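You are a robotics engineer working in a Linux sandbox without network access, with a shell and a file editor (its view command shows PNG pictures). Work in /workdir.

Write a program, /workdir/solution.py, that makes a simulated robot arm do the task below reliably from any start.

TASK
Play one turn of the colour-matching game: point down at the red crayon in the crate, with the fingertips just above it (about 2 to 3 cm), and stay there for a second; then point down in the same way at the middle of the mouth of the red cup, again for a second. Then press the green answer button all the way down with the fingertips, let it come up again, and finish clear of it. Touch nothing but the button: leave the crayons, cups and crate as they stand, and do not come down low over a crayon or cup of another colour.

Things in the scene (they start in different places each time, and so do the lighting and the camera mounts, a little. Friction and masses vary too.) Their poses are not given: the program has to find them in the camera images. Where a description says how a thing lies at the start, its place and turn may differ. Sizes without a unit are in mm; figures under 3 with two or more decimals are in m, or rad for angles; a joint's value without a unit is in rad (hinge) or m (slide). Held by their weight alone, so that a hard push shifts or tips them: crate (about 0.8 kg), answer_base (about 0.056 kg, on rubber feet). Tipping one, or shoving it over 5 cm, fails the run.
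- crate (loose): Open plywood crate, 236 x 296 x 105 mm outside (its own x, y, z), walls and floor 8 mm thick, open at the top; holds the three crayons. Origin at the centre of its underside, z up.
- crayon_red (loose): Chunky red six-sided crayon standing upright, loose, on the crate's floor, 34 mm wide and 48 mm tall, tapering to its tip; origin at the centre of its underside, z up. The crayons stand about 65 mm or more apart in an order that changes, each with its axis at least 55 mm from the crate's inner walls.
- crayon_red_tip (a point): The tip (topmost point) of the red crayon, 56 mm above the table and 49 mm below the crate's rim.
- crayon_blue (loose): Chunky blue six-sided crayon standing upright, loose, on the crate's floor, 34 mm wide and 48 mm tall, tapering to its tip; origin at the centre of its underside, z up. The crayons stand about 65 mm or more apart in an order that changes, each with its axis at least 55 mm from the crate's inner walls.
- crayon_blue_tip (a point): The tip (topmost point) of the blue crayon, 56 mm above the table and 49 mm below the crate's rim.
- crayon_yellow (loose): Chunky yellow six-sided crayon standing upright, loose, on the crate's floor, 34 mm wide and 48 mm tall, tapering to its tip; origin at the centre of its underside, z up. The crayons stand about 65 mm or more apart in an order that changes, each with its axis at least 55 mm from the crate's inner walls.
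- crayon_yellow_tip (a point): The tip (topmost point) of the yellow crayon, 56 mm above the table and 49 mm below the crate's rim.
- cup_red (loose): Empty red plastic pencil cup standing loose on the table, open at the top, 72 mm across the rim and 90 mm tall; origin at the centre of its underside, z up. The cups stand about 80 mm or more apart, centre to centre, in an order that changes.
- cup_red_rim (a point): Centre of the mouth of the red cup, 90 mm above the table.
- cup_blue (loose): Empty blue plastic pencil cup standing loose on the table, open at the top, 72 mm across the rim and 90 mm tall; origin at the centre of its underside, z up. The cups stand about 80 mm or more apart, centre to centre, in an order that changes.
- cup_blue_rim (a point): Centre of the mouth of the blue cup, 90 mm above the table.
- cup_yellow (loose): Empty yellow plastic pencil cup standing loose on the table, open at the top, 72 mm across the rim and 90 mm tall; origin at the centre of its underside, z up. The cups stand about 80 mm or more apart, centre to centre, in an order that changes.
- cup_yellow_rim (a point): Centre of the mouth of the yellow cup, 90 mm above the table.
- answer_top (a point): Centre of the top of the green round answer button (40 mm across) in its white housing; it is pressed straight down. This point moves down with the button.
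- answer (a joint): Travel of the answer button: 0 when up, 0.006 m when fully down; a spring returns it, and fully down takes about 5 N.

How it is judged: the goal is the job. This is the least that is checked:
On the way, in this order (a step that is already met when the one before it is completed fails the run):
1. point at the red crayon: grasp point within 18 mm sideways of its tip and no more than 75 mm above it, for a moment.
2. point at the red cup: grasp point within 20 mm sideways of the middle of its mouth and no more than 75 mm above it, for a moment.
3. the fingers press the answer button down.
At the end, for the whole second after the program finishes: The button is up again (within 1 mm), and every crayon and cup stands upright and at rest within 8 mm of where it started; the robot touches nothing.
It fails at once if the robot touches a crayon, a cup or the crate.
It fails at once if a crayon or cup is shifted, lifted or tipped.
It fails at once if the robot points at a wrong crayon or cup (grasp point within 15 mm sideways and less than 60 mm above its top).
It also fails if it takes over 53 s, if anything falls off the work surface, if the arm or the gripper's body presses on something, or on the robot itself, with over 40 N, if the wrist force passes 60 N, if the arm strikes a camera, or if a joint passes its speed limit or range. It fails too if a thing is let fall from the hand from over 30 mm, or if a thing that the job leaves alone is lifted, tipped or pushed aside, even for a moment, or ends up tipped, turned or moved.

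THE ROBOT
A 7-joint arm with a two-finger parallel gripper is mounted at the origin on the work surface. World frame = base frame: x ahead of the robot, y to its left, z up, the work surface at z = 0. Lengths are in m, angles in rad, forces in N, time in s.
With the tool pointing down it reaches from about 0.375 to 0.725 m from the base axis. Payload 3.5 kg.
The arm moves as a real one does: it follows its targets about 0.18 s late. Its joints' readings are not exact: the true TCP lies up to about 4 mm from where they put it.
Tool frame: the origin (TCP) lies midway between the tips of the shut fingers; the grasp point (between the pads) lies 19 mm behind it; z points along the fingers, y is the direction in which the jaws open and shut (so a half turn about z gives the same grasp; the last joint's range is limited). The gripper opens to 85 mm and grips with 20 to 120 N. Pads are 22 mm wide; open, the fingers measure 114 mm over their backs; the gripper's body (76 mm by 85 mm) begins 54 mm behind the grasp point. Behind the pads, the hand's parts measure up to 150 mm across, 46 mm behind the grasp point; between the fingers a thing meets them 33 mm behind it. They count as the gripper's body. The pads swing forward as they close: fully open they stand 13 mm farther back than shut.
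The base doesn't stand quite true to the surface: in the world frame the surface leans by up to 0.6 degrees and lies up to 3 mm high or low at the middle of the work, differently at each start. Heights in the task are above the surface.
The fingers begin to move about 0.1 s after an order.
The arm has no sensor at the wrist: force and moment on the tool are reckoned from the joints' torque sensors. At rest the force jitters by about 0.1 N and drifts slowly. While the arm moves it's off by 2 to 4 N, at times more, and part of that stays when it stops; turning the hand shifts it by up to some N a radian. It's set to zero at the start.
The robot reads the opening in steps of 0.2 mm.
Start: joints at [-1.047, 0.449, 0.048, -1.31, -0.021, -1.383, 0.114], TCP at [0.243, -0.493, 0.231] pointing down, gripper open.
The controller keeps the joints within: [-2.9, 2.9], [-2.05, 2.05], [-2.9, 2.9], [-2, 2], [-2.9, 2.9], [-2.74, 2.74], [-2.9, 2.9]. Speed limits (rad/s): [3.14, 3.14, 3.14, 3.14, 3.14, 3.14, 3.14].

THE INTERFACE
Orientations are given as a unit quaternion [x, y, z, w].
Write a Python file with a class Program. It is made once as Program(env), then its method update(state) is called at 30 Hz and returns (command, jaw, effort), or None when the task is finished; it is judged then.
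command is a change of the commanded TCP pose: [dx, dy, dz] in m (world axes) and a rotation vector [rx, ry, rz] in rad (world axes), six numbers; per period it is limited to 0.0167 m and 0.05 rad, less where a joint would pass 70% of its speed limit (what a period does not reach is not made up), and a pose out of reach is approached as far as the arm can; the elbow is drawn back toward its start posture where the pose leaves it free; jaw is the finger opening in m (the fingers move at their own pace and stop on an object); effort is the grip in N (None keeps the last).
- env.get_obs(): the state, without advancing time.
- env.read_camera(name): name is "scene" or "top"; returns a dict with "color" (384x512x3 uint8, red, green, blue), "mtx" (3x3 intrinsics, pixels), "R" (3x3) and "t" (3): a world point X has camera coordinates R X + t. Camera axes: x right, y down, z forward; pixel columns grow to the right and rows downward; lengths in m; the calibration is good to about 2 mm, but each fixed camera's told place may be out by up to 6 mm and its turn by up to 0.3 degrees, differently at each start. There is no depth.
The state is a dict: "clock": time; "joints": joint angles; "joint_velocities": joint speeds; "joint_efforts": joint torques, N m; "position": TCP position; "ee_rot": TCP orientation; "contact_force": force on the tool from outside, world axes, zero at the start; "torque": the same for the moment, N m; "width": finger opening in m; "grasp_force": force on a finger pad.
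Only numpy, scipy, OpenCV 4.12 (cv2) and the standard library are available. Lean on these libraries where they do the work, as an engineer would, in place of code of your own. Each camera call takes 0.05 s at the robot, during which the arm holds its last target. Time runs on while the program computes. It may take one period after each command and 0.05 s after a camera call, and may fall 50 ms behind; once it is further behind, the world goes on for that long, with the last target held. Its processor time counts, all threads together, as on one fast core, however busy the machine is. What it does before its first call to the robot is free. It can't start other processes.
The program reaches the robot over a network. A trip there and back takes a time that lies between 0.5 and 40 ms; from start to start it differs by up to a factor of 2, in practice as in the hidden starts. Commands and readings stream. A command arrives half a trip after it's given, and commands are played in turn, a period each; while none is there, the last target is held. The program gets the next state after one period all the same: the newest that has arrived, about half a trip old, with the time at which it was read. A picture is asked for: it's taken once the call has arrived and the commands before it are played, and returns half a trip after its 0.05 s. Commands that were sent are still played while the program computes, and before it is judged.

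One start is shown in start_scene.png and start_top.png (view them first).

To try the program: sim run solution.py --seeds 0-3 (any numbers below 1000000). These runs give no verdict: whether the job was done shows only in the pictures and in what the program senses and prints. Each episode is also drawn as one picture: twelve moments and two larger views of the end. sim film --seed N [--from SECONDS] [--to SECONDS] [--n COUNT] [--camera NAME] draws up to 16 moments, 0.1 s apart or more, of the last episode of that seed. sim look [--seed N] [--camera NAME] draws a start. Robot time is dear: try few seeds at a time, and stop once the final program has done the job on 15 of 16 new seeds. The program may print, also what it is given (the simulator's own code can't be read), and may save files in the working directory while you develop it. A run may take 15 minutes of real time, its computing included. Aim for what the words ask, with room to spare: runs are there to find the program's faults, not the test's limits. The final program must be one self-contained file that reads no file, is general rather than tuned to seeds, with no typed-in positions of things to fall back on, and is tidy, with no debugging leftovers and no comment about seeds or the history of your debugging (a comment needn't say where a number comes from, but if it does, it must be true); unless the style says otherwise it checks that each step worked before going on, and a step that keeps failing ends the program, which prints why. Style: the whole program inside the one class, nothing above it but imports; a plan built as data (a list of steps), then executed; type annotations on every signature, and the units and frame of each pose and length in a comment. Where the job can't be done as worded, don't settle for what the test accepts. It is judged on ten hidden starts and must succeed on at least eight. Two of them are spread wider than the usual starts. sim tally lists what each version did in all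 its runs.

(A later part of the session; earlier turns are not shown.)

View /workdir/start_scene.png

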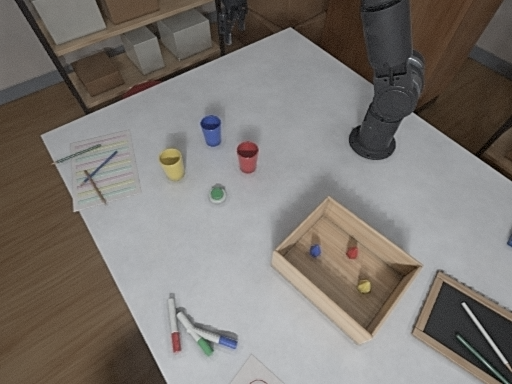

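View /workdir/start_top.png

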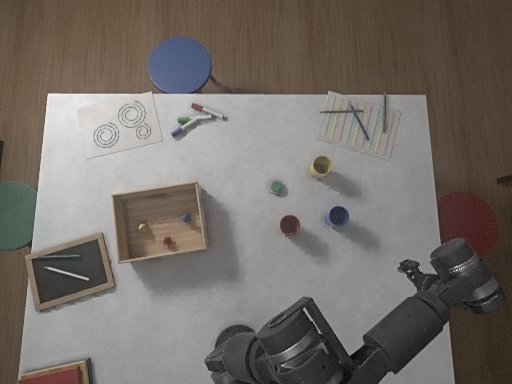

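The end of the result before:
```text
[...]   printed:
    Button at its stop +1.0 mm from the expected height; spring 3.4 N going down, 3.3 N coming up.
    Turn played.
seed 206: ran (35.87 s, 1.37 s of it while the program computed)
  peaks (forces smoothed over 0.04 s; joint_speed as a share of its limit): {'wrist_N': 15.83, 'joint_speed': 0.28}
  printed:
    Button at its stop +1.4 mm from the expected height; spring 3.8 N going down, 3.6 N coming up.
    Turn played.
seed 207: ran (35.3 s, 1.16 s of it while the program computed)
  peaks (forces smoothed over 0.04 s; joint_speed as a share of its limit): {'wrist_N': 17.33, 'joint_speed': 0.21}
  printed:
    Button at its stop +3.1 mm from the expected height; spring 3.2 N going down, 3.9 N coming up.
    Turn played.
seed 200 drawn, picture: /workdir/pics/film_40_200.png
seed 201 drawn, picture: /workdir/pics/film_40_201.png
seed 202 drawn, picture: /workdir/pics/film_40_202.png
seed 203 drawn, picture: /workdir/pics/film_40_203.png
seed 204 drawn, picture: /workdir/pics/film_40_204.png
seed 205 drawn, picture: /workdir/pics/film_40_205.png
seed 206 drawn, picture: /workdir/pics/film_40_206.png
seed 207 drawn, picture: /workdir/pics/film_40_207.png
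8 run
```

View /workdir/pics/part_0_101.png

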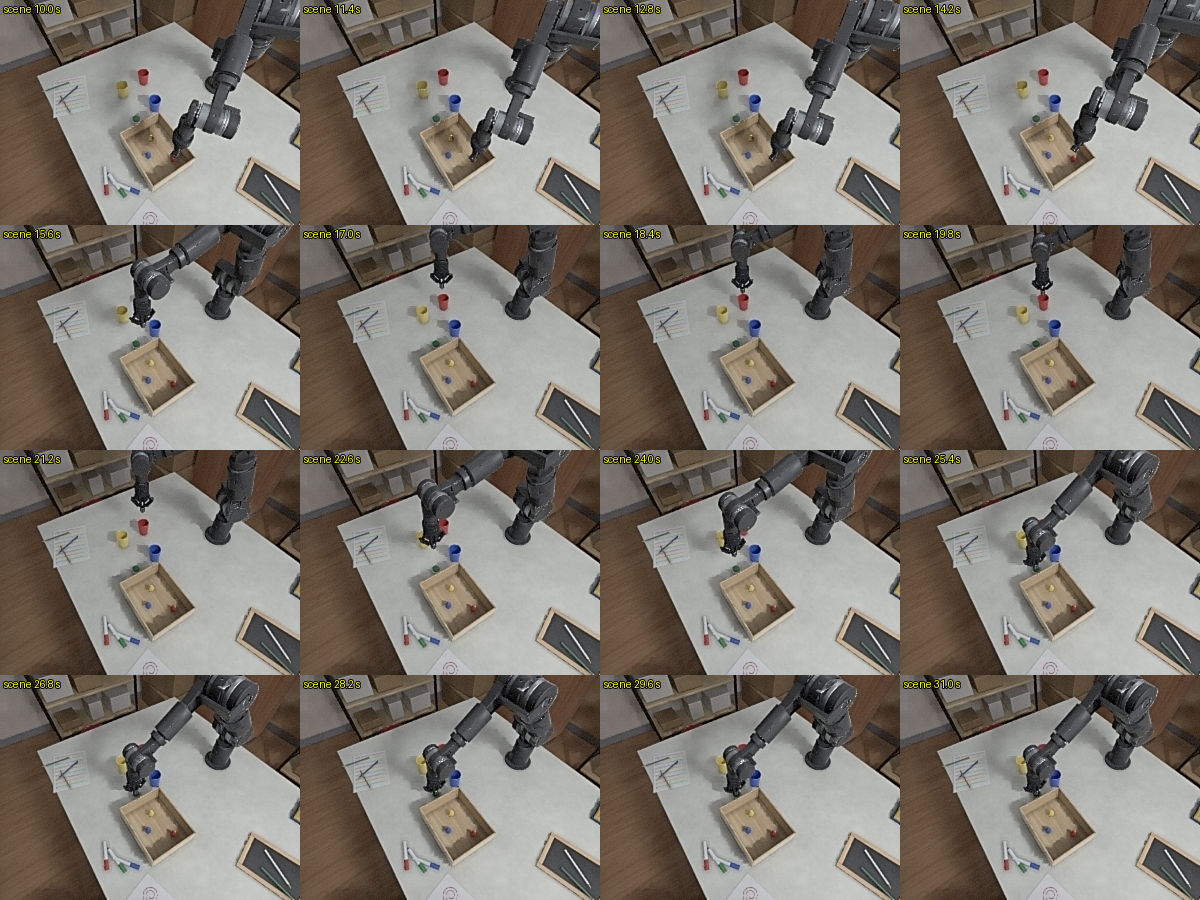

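```bash
cd /workdir; sim run solution.py --seeds 208-215; sim tally; python3 - <<'E'
import cv2,glob,numpy as np
for h in (0,1):
  rows=[]
  for s in range(200+8*h,208+8*h):
    im=cv2.imread(glob.glob(f'pics/film_*_{s}.png')[0])
    t=lambda i:im[(i//4)*225:(i//4+1)*225,(i%4)*300:(i%4+1)*300][30:215,60:240]
    a,b=t(0),t(11);d=np.clip(cv2.absdiff(cv2.GaussianBlur(a,(3,3),0),cv2.GaussianBlur(b,(3,3),0)).astype(int)*3,0,255).astype(np.uint8)
    rows.append(cv2.resize(np.hstack([a,t(4),t(6),t(9),b,d]),None,fx=1.35,fy=1.35,interpolation=cv2.INTER_CUBIC))
  cv2.imwrite(f'pics/sheet{h}.png',np.vstack(rows))
E
```

View /workdir/pics/sheet0.png

View /workdir/pics/sheet1.png

```text
seed 208: ran (32.05 s, 1.19 s of it while the program computed)
  peaks (forces smoothed over 0.04 s; joint_speed as a share of its limit): {'wrist_N': 15.79, 'joint_speed': 0.25}
  printed:
    Button at its stop +2.7 mm from the expected height; spring 3.5 N going down, 3.5 N coming up.
    Turn played.
seed 209: ran (34.24 s, 1.44 s of it while the program computed)
  peaks (forces smoothed over 0.04 s; joint_speed as a share of its limit): {'wrist_N': 14.92, 'joint_speed': 0.29}
  printed:
    Button at its stop +0.7 mm from the expected height; spring 2.6 N going down, 2.8 N coming up.
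    Turn played.
seed 210: ran (34.45 s, 1.16 s of it while the program computed)
  peaks (forces smoothed over 0.04 s; joint_speed as a share of its limit): {'wrist_N': 15.06, 'joint_speed': 0.36}
  printed:
    Button at its stop +1.6 mm from the expected height; spring 3.0 N going down, 3.4 N coming up.
    Turn played.
seed 211: ran (32.87 s, 0.97 s of it while the program computed)
  peaks (forces smoothed over 0.04 s; joint_speed as a share of its limit): {'wrist_N': 17.94, 'joint_speed': 0.29}
  printed:
    Button at its stop -0.0 mm from the expected height; spring 3.0 N going down, 2.8 N coming up.
    Turn played.
seed 212: ran (32.34 s, 1.46 s of it while the program computed)
  peaks (forces smoothed over 0.04 s; joint_speed as a share of its limit): {'wrist_N': 13.68, 'joint_speed': 0.37}
  printed:
    Button at its stop +3.5 mm from the expected height; spring 3.3 N going down, 2.9 N coming up.
    Turn played.
seed 213: ran (36.43 s, 1.16 s of it while the program computed)
  peaks (forces smoothed over 0.04 s; joint_speed as a share of its limit): {'wrist_N': 18.6, 'joint_speed': 0.27}
  printed:
    Button at its stop +2.9 mm from the expected height; spring 2.9 N going down, 3.3 N coming up.
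    Turn played.
seed 214: ran (36.83 s, 1.28 s of it while the program computed)
  peaks (forces smoothed over 0.04 s; joint_speed as a share of its limit): {'wrist_N': 12.84, 'joint_speed': 0.3}
  printed:
    Button at its stop +2.8 mm from the expected height; spring 3.5 N going down, 3.0 N coming up.
    Turn played.
seed 215: ran (34.03 s, 1.43 s of it while the program computed)
  peaks (forces smoothed over 0.04 s; joint_speed as a share of its limit): {'wrist_N': 16.64, 'joint_speed': 0.32}
  printed:
    Button at its stop +0.9 mm from the expected height; spring 3.3 N going down, 2.9 N coming up.
    Turn played.
seed 208 drawn, picture: /workdir/pics/film_48_208.png
seed 209 drawn, picture: /workdir/pics/film_48_209.png
seed 210 drawn, picture: /workdir/pics/film_48_210.png
seed 211 drawn, picture: /workdir/pics/film_48_211.png
seed 212 drawn, picture: /workdir/pics/film_48_212.png
seed 213 drawn, picture: /workdir/pics/film_48_213.png
seed 214 drawn, picture: /workdir/pics/film_48_214.png
seed 215 drawn, picture: /workdir/pics/film_48_215.png
8 run
version 1, grab.py: 2 runs, on seeds 0-1; peak wrist force 0 N, highest fall 0 mm, largest shift of a thing to be left alone 0 mm
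version 2, grab.py: 22 runs, on seeds 2-23; peak wrist force 0 N, highest fall 0 mm, largest shift of a thing to be left alone 0 mm
version 3, ex.py: 1 runs, on seeds 0; peak wrist force 1 N, highest fall 0 mm, largest shift of a thing to be left alone 0 mm
version 4, dev.py: 3 runs, on seeds 4-5,9; peak wrist force 16 N, highest fall 0 mm, largest shift of a thing to be left alone 0 mm
version 5, solution.py: 4 runs, on seeds 100-103; peak wrist force 17 N, highest fall 0 mm, largest shift of a thing to be left alone 0 mm
version 6, solution.py as it stands: 16 runs, on seeds 200-215; peak wrist force 19 N, highest fall 0 mm, largest shift of a thing to be left alone 0 mm
```

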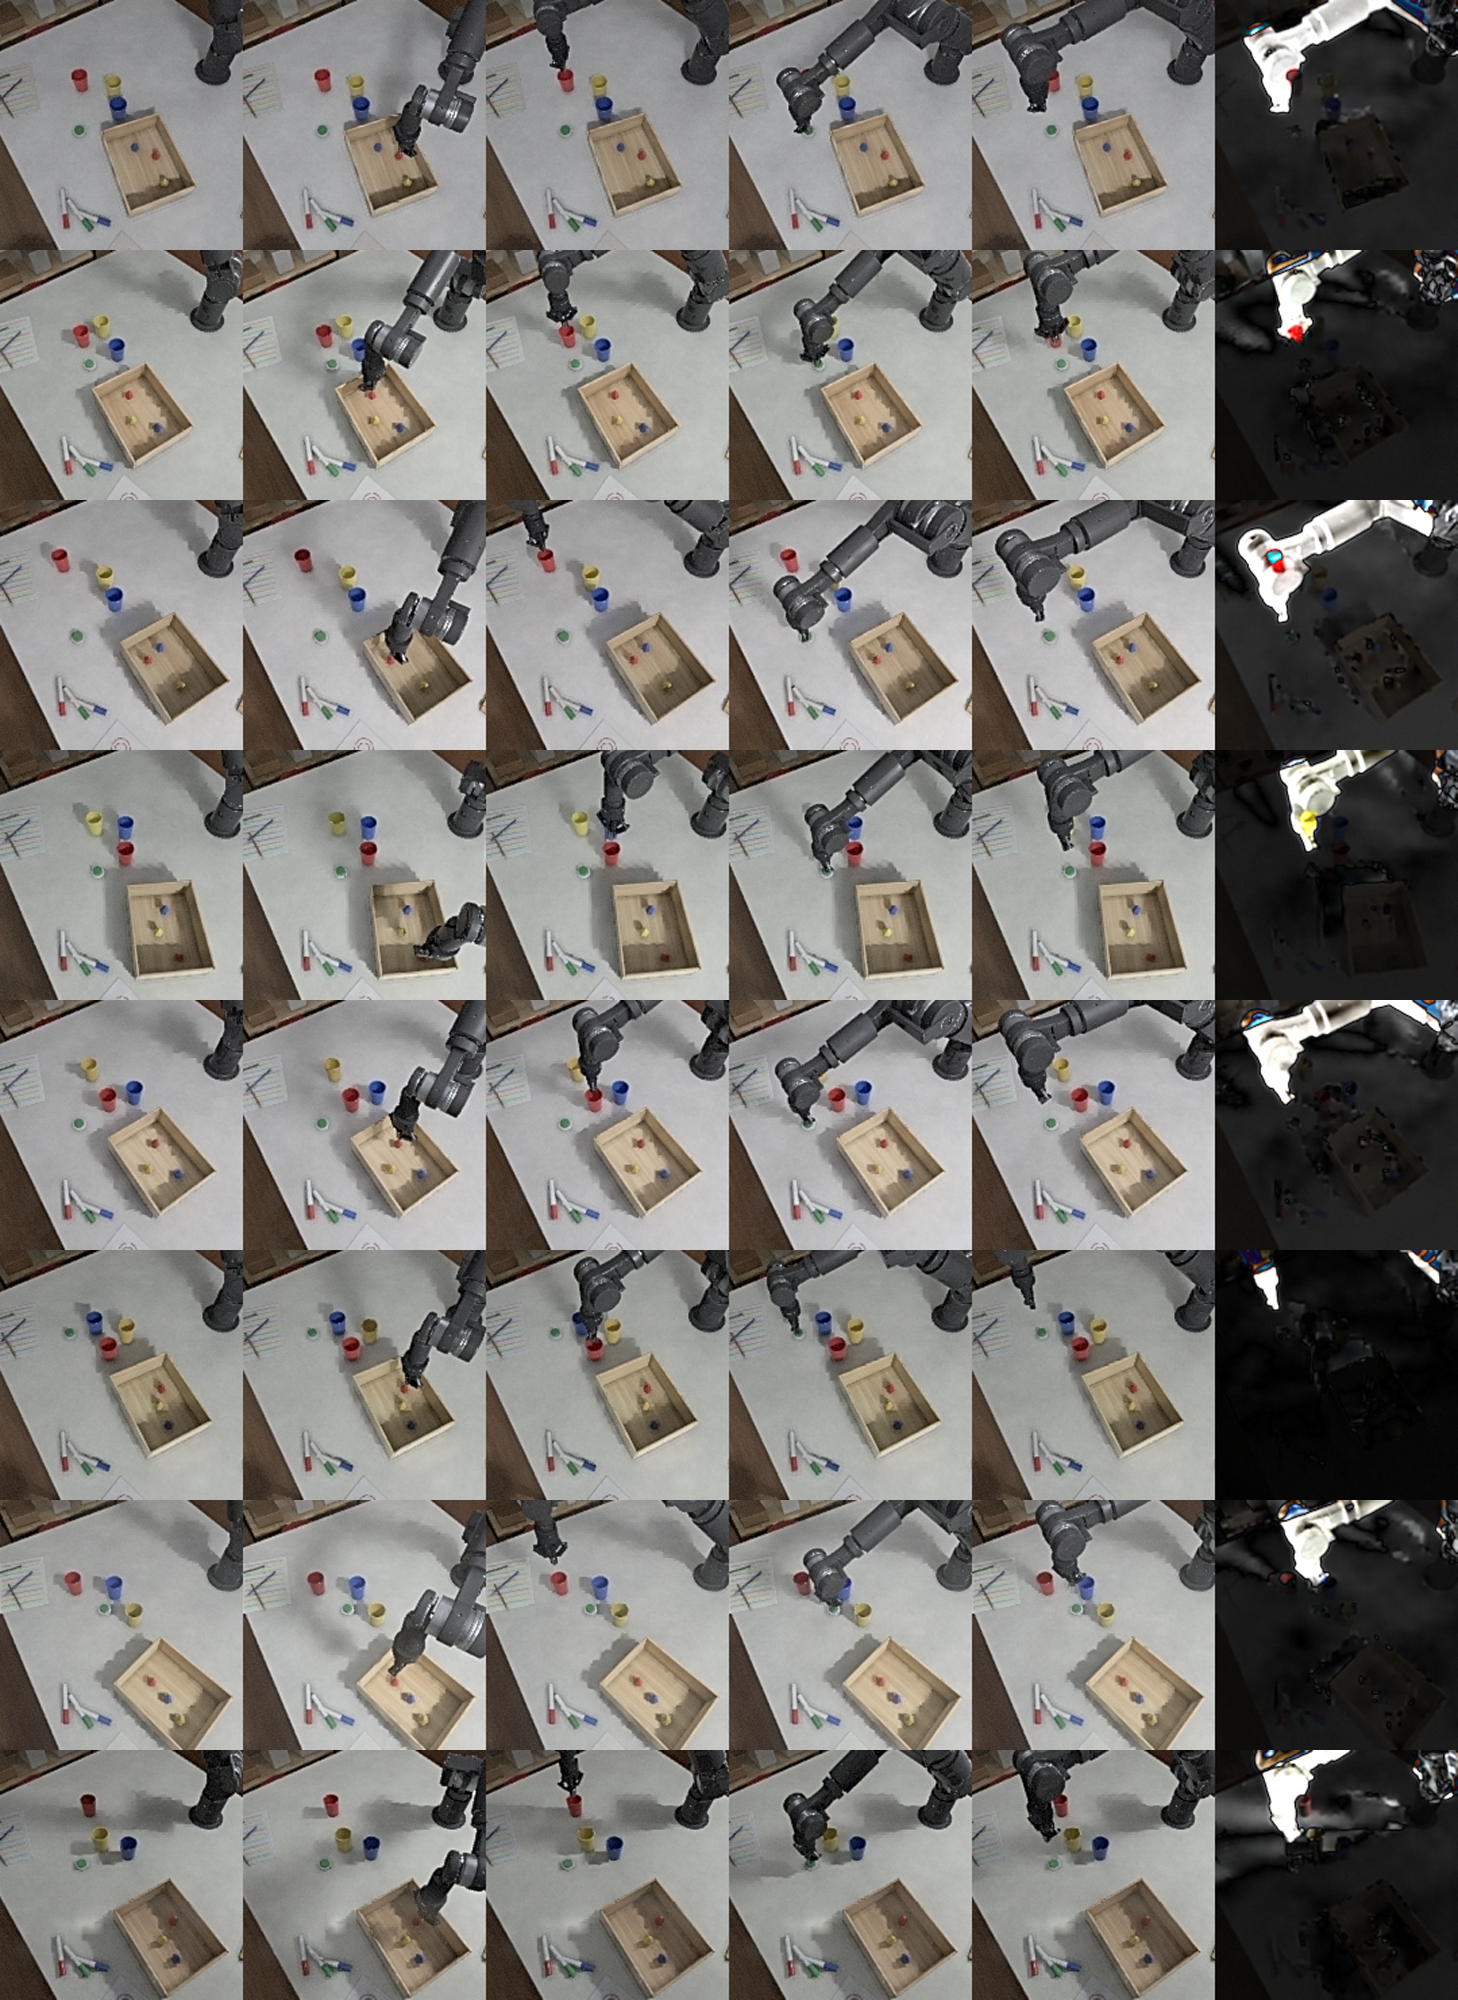

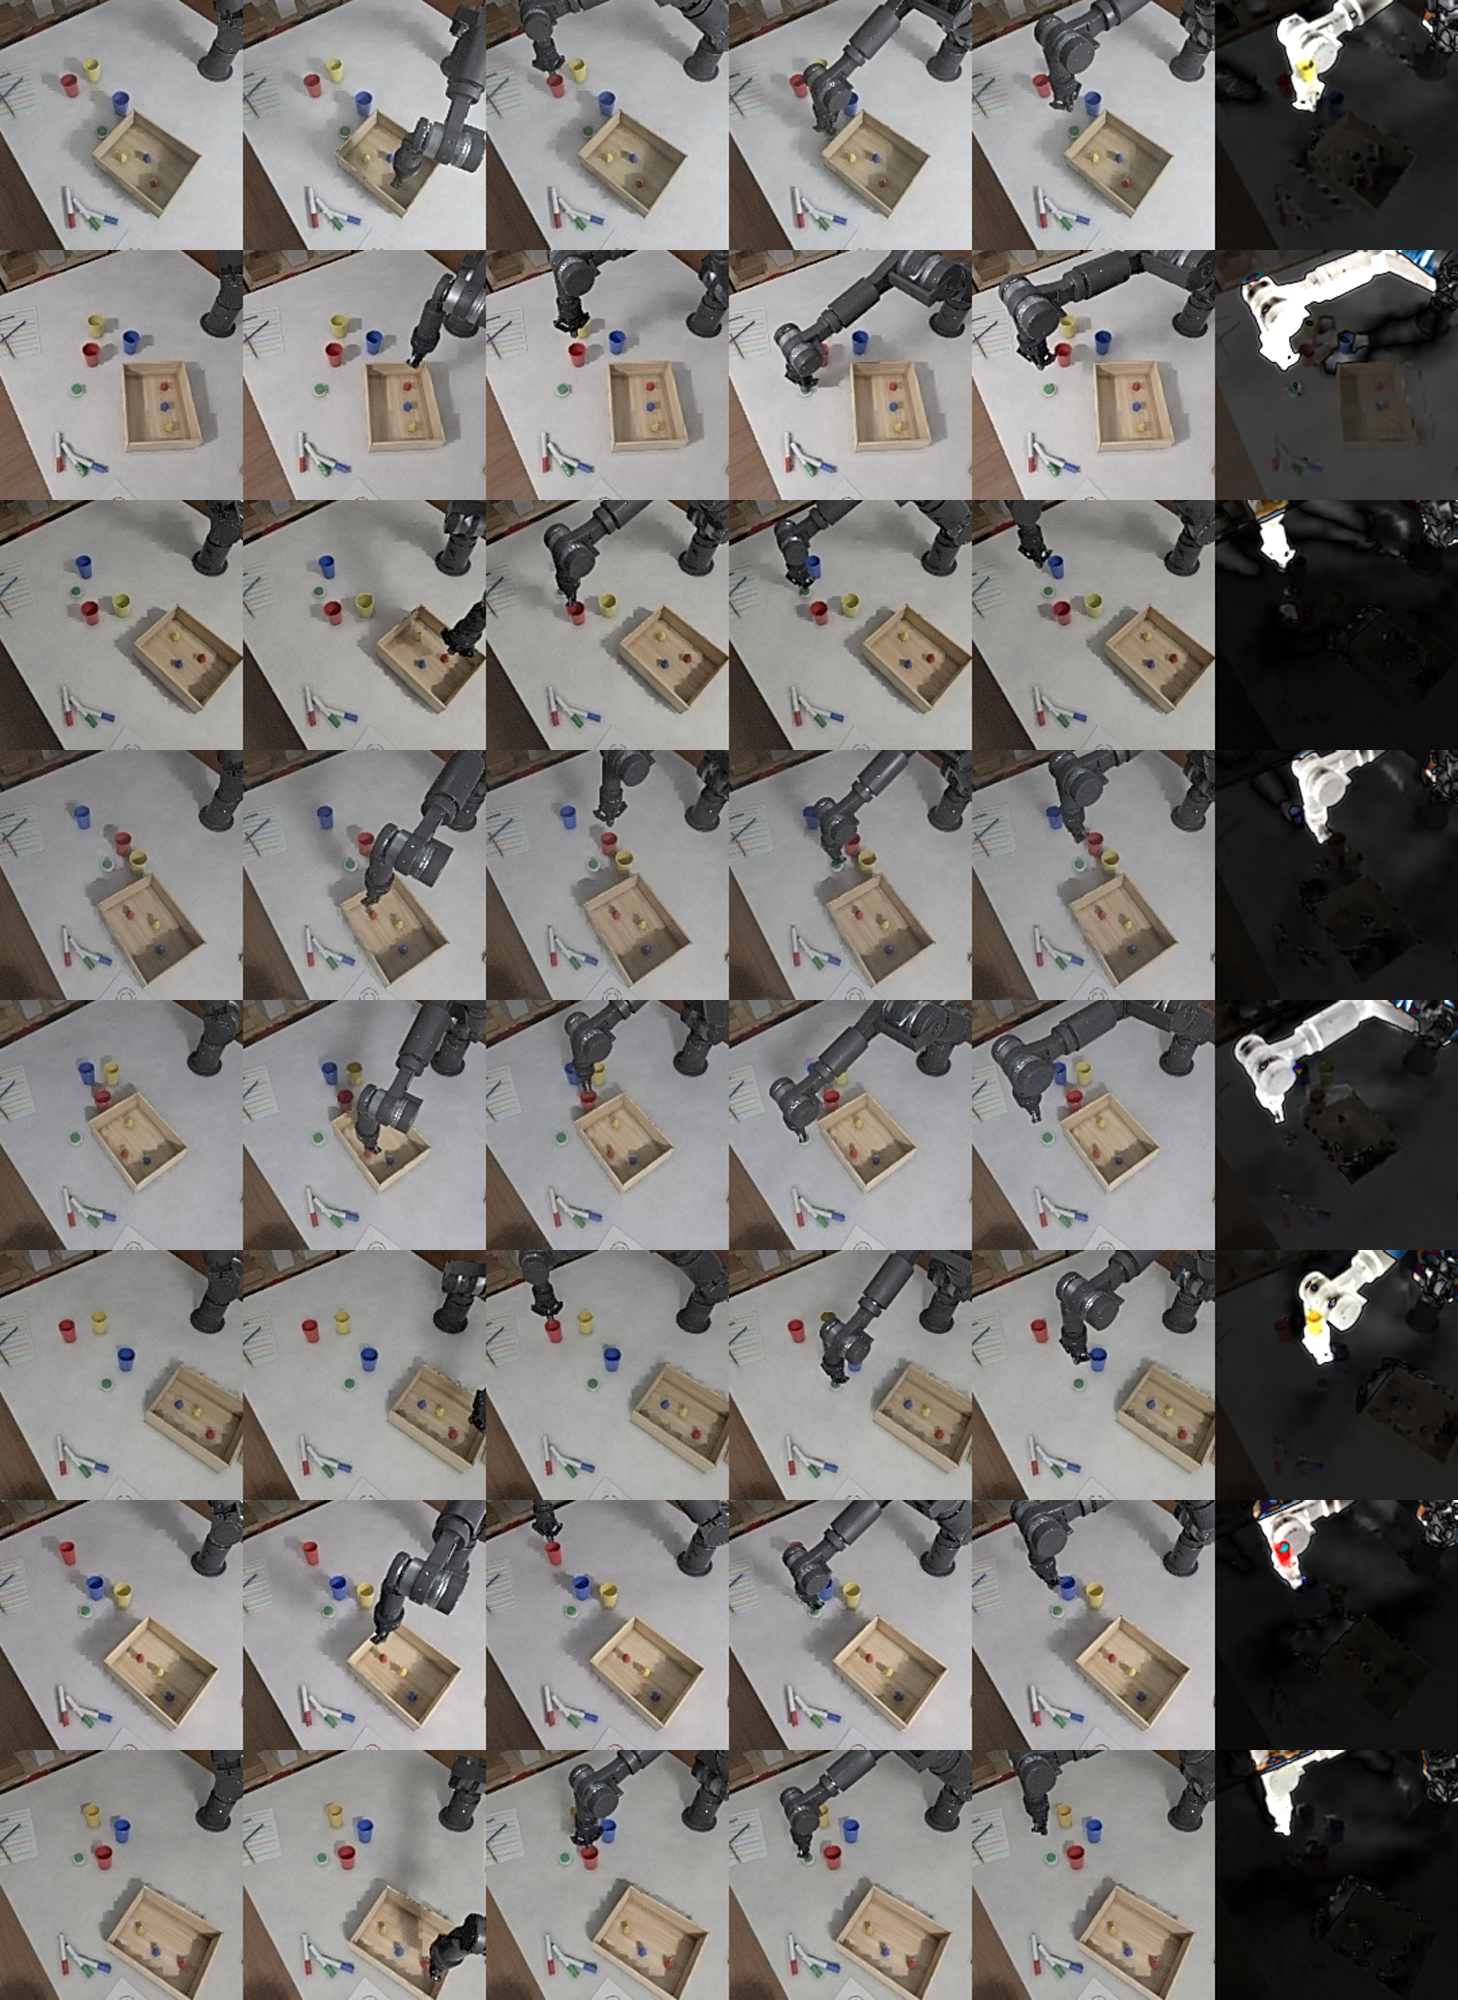

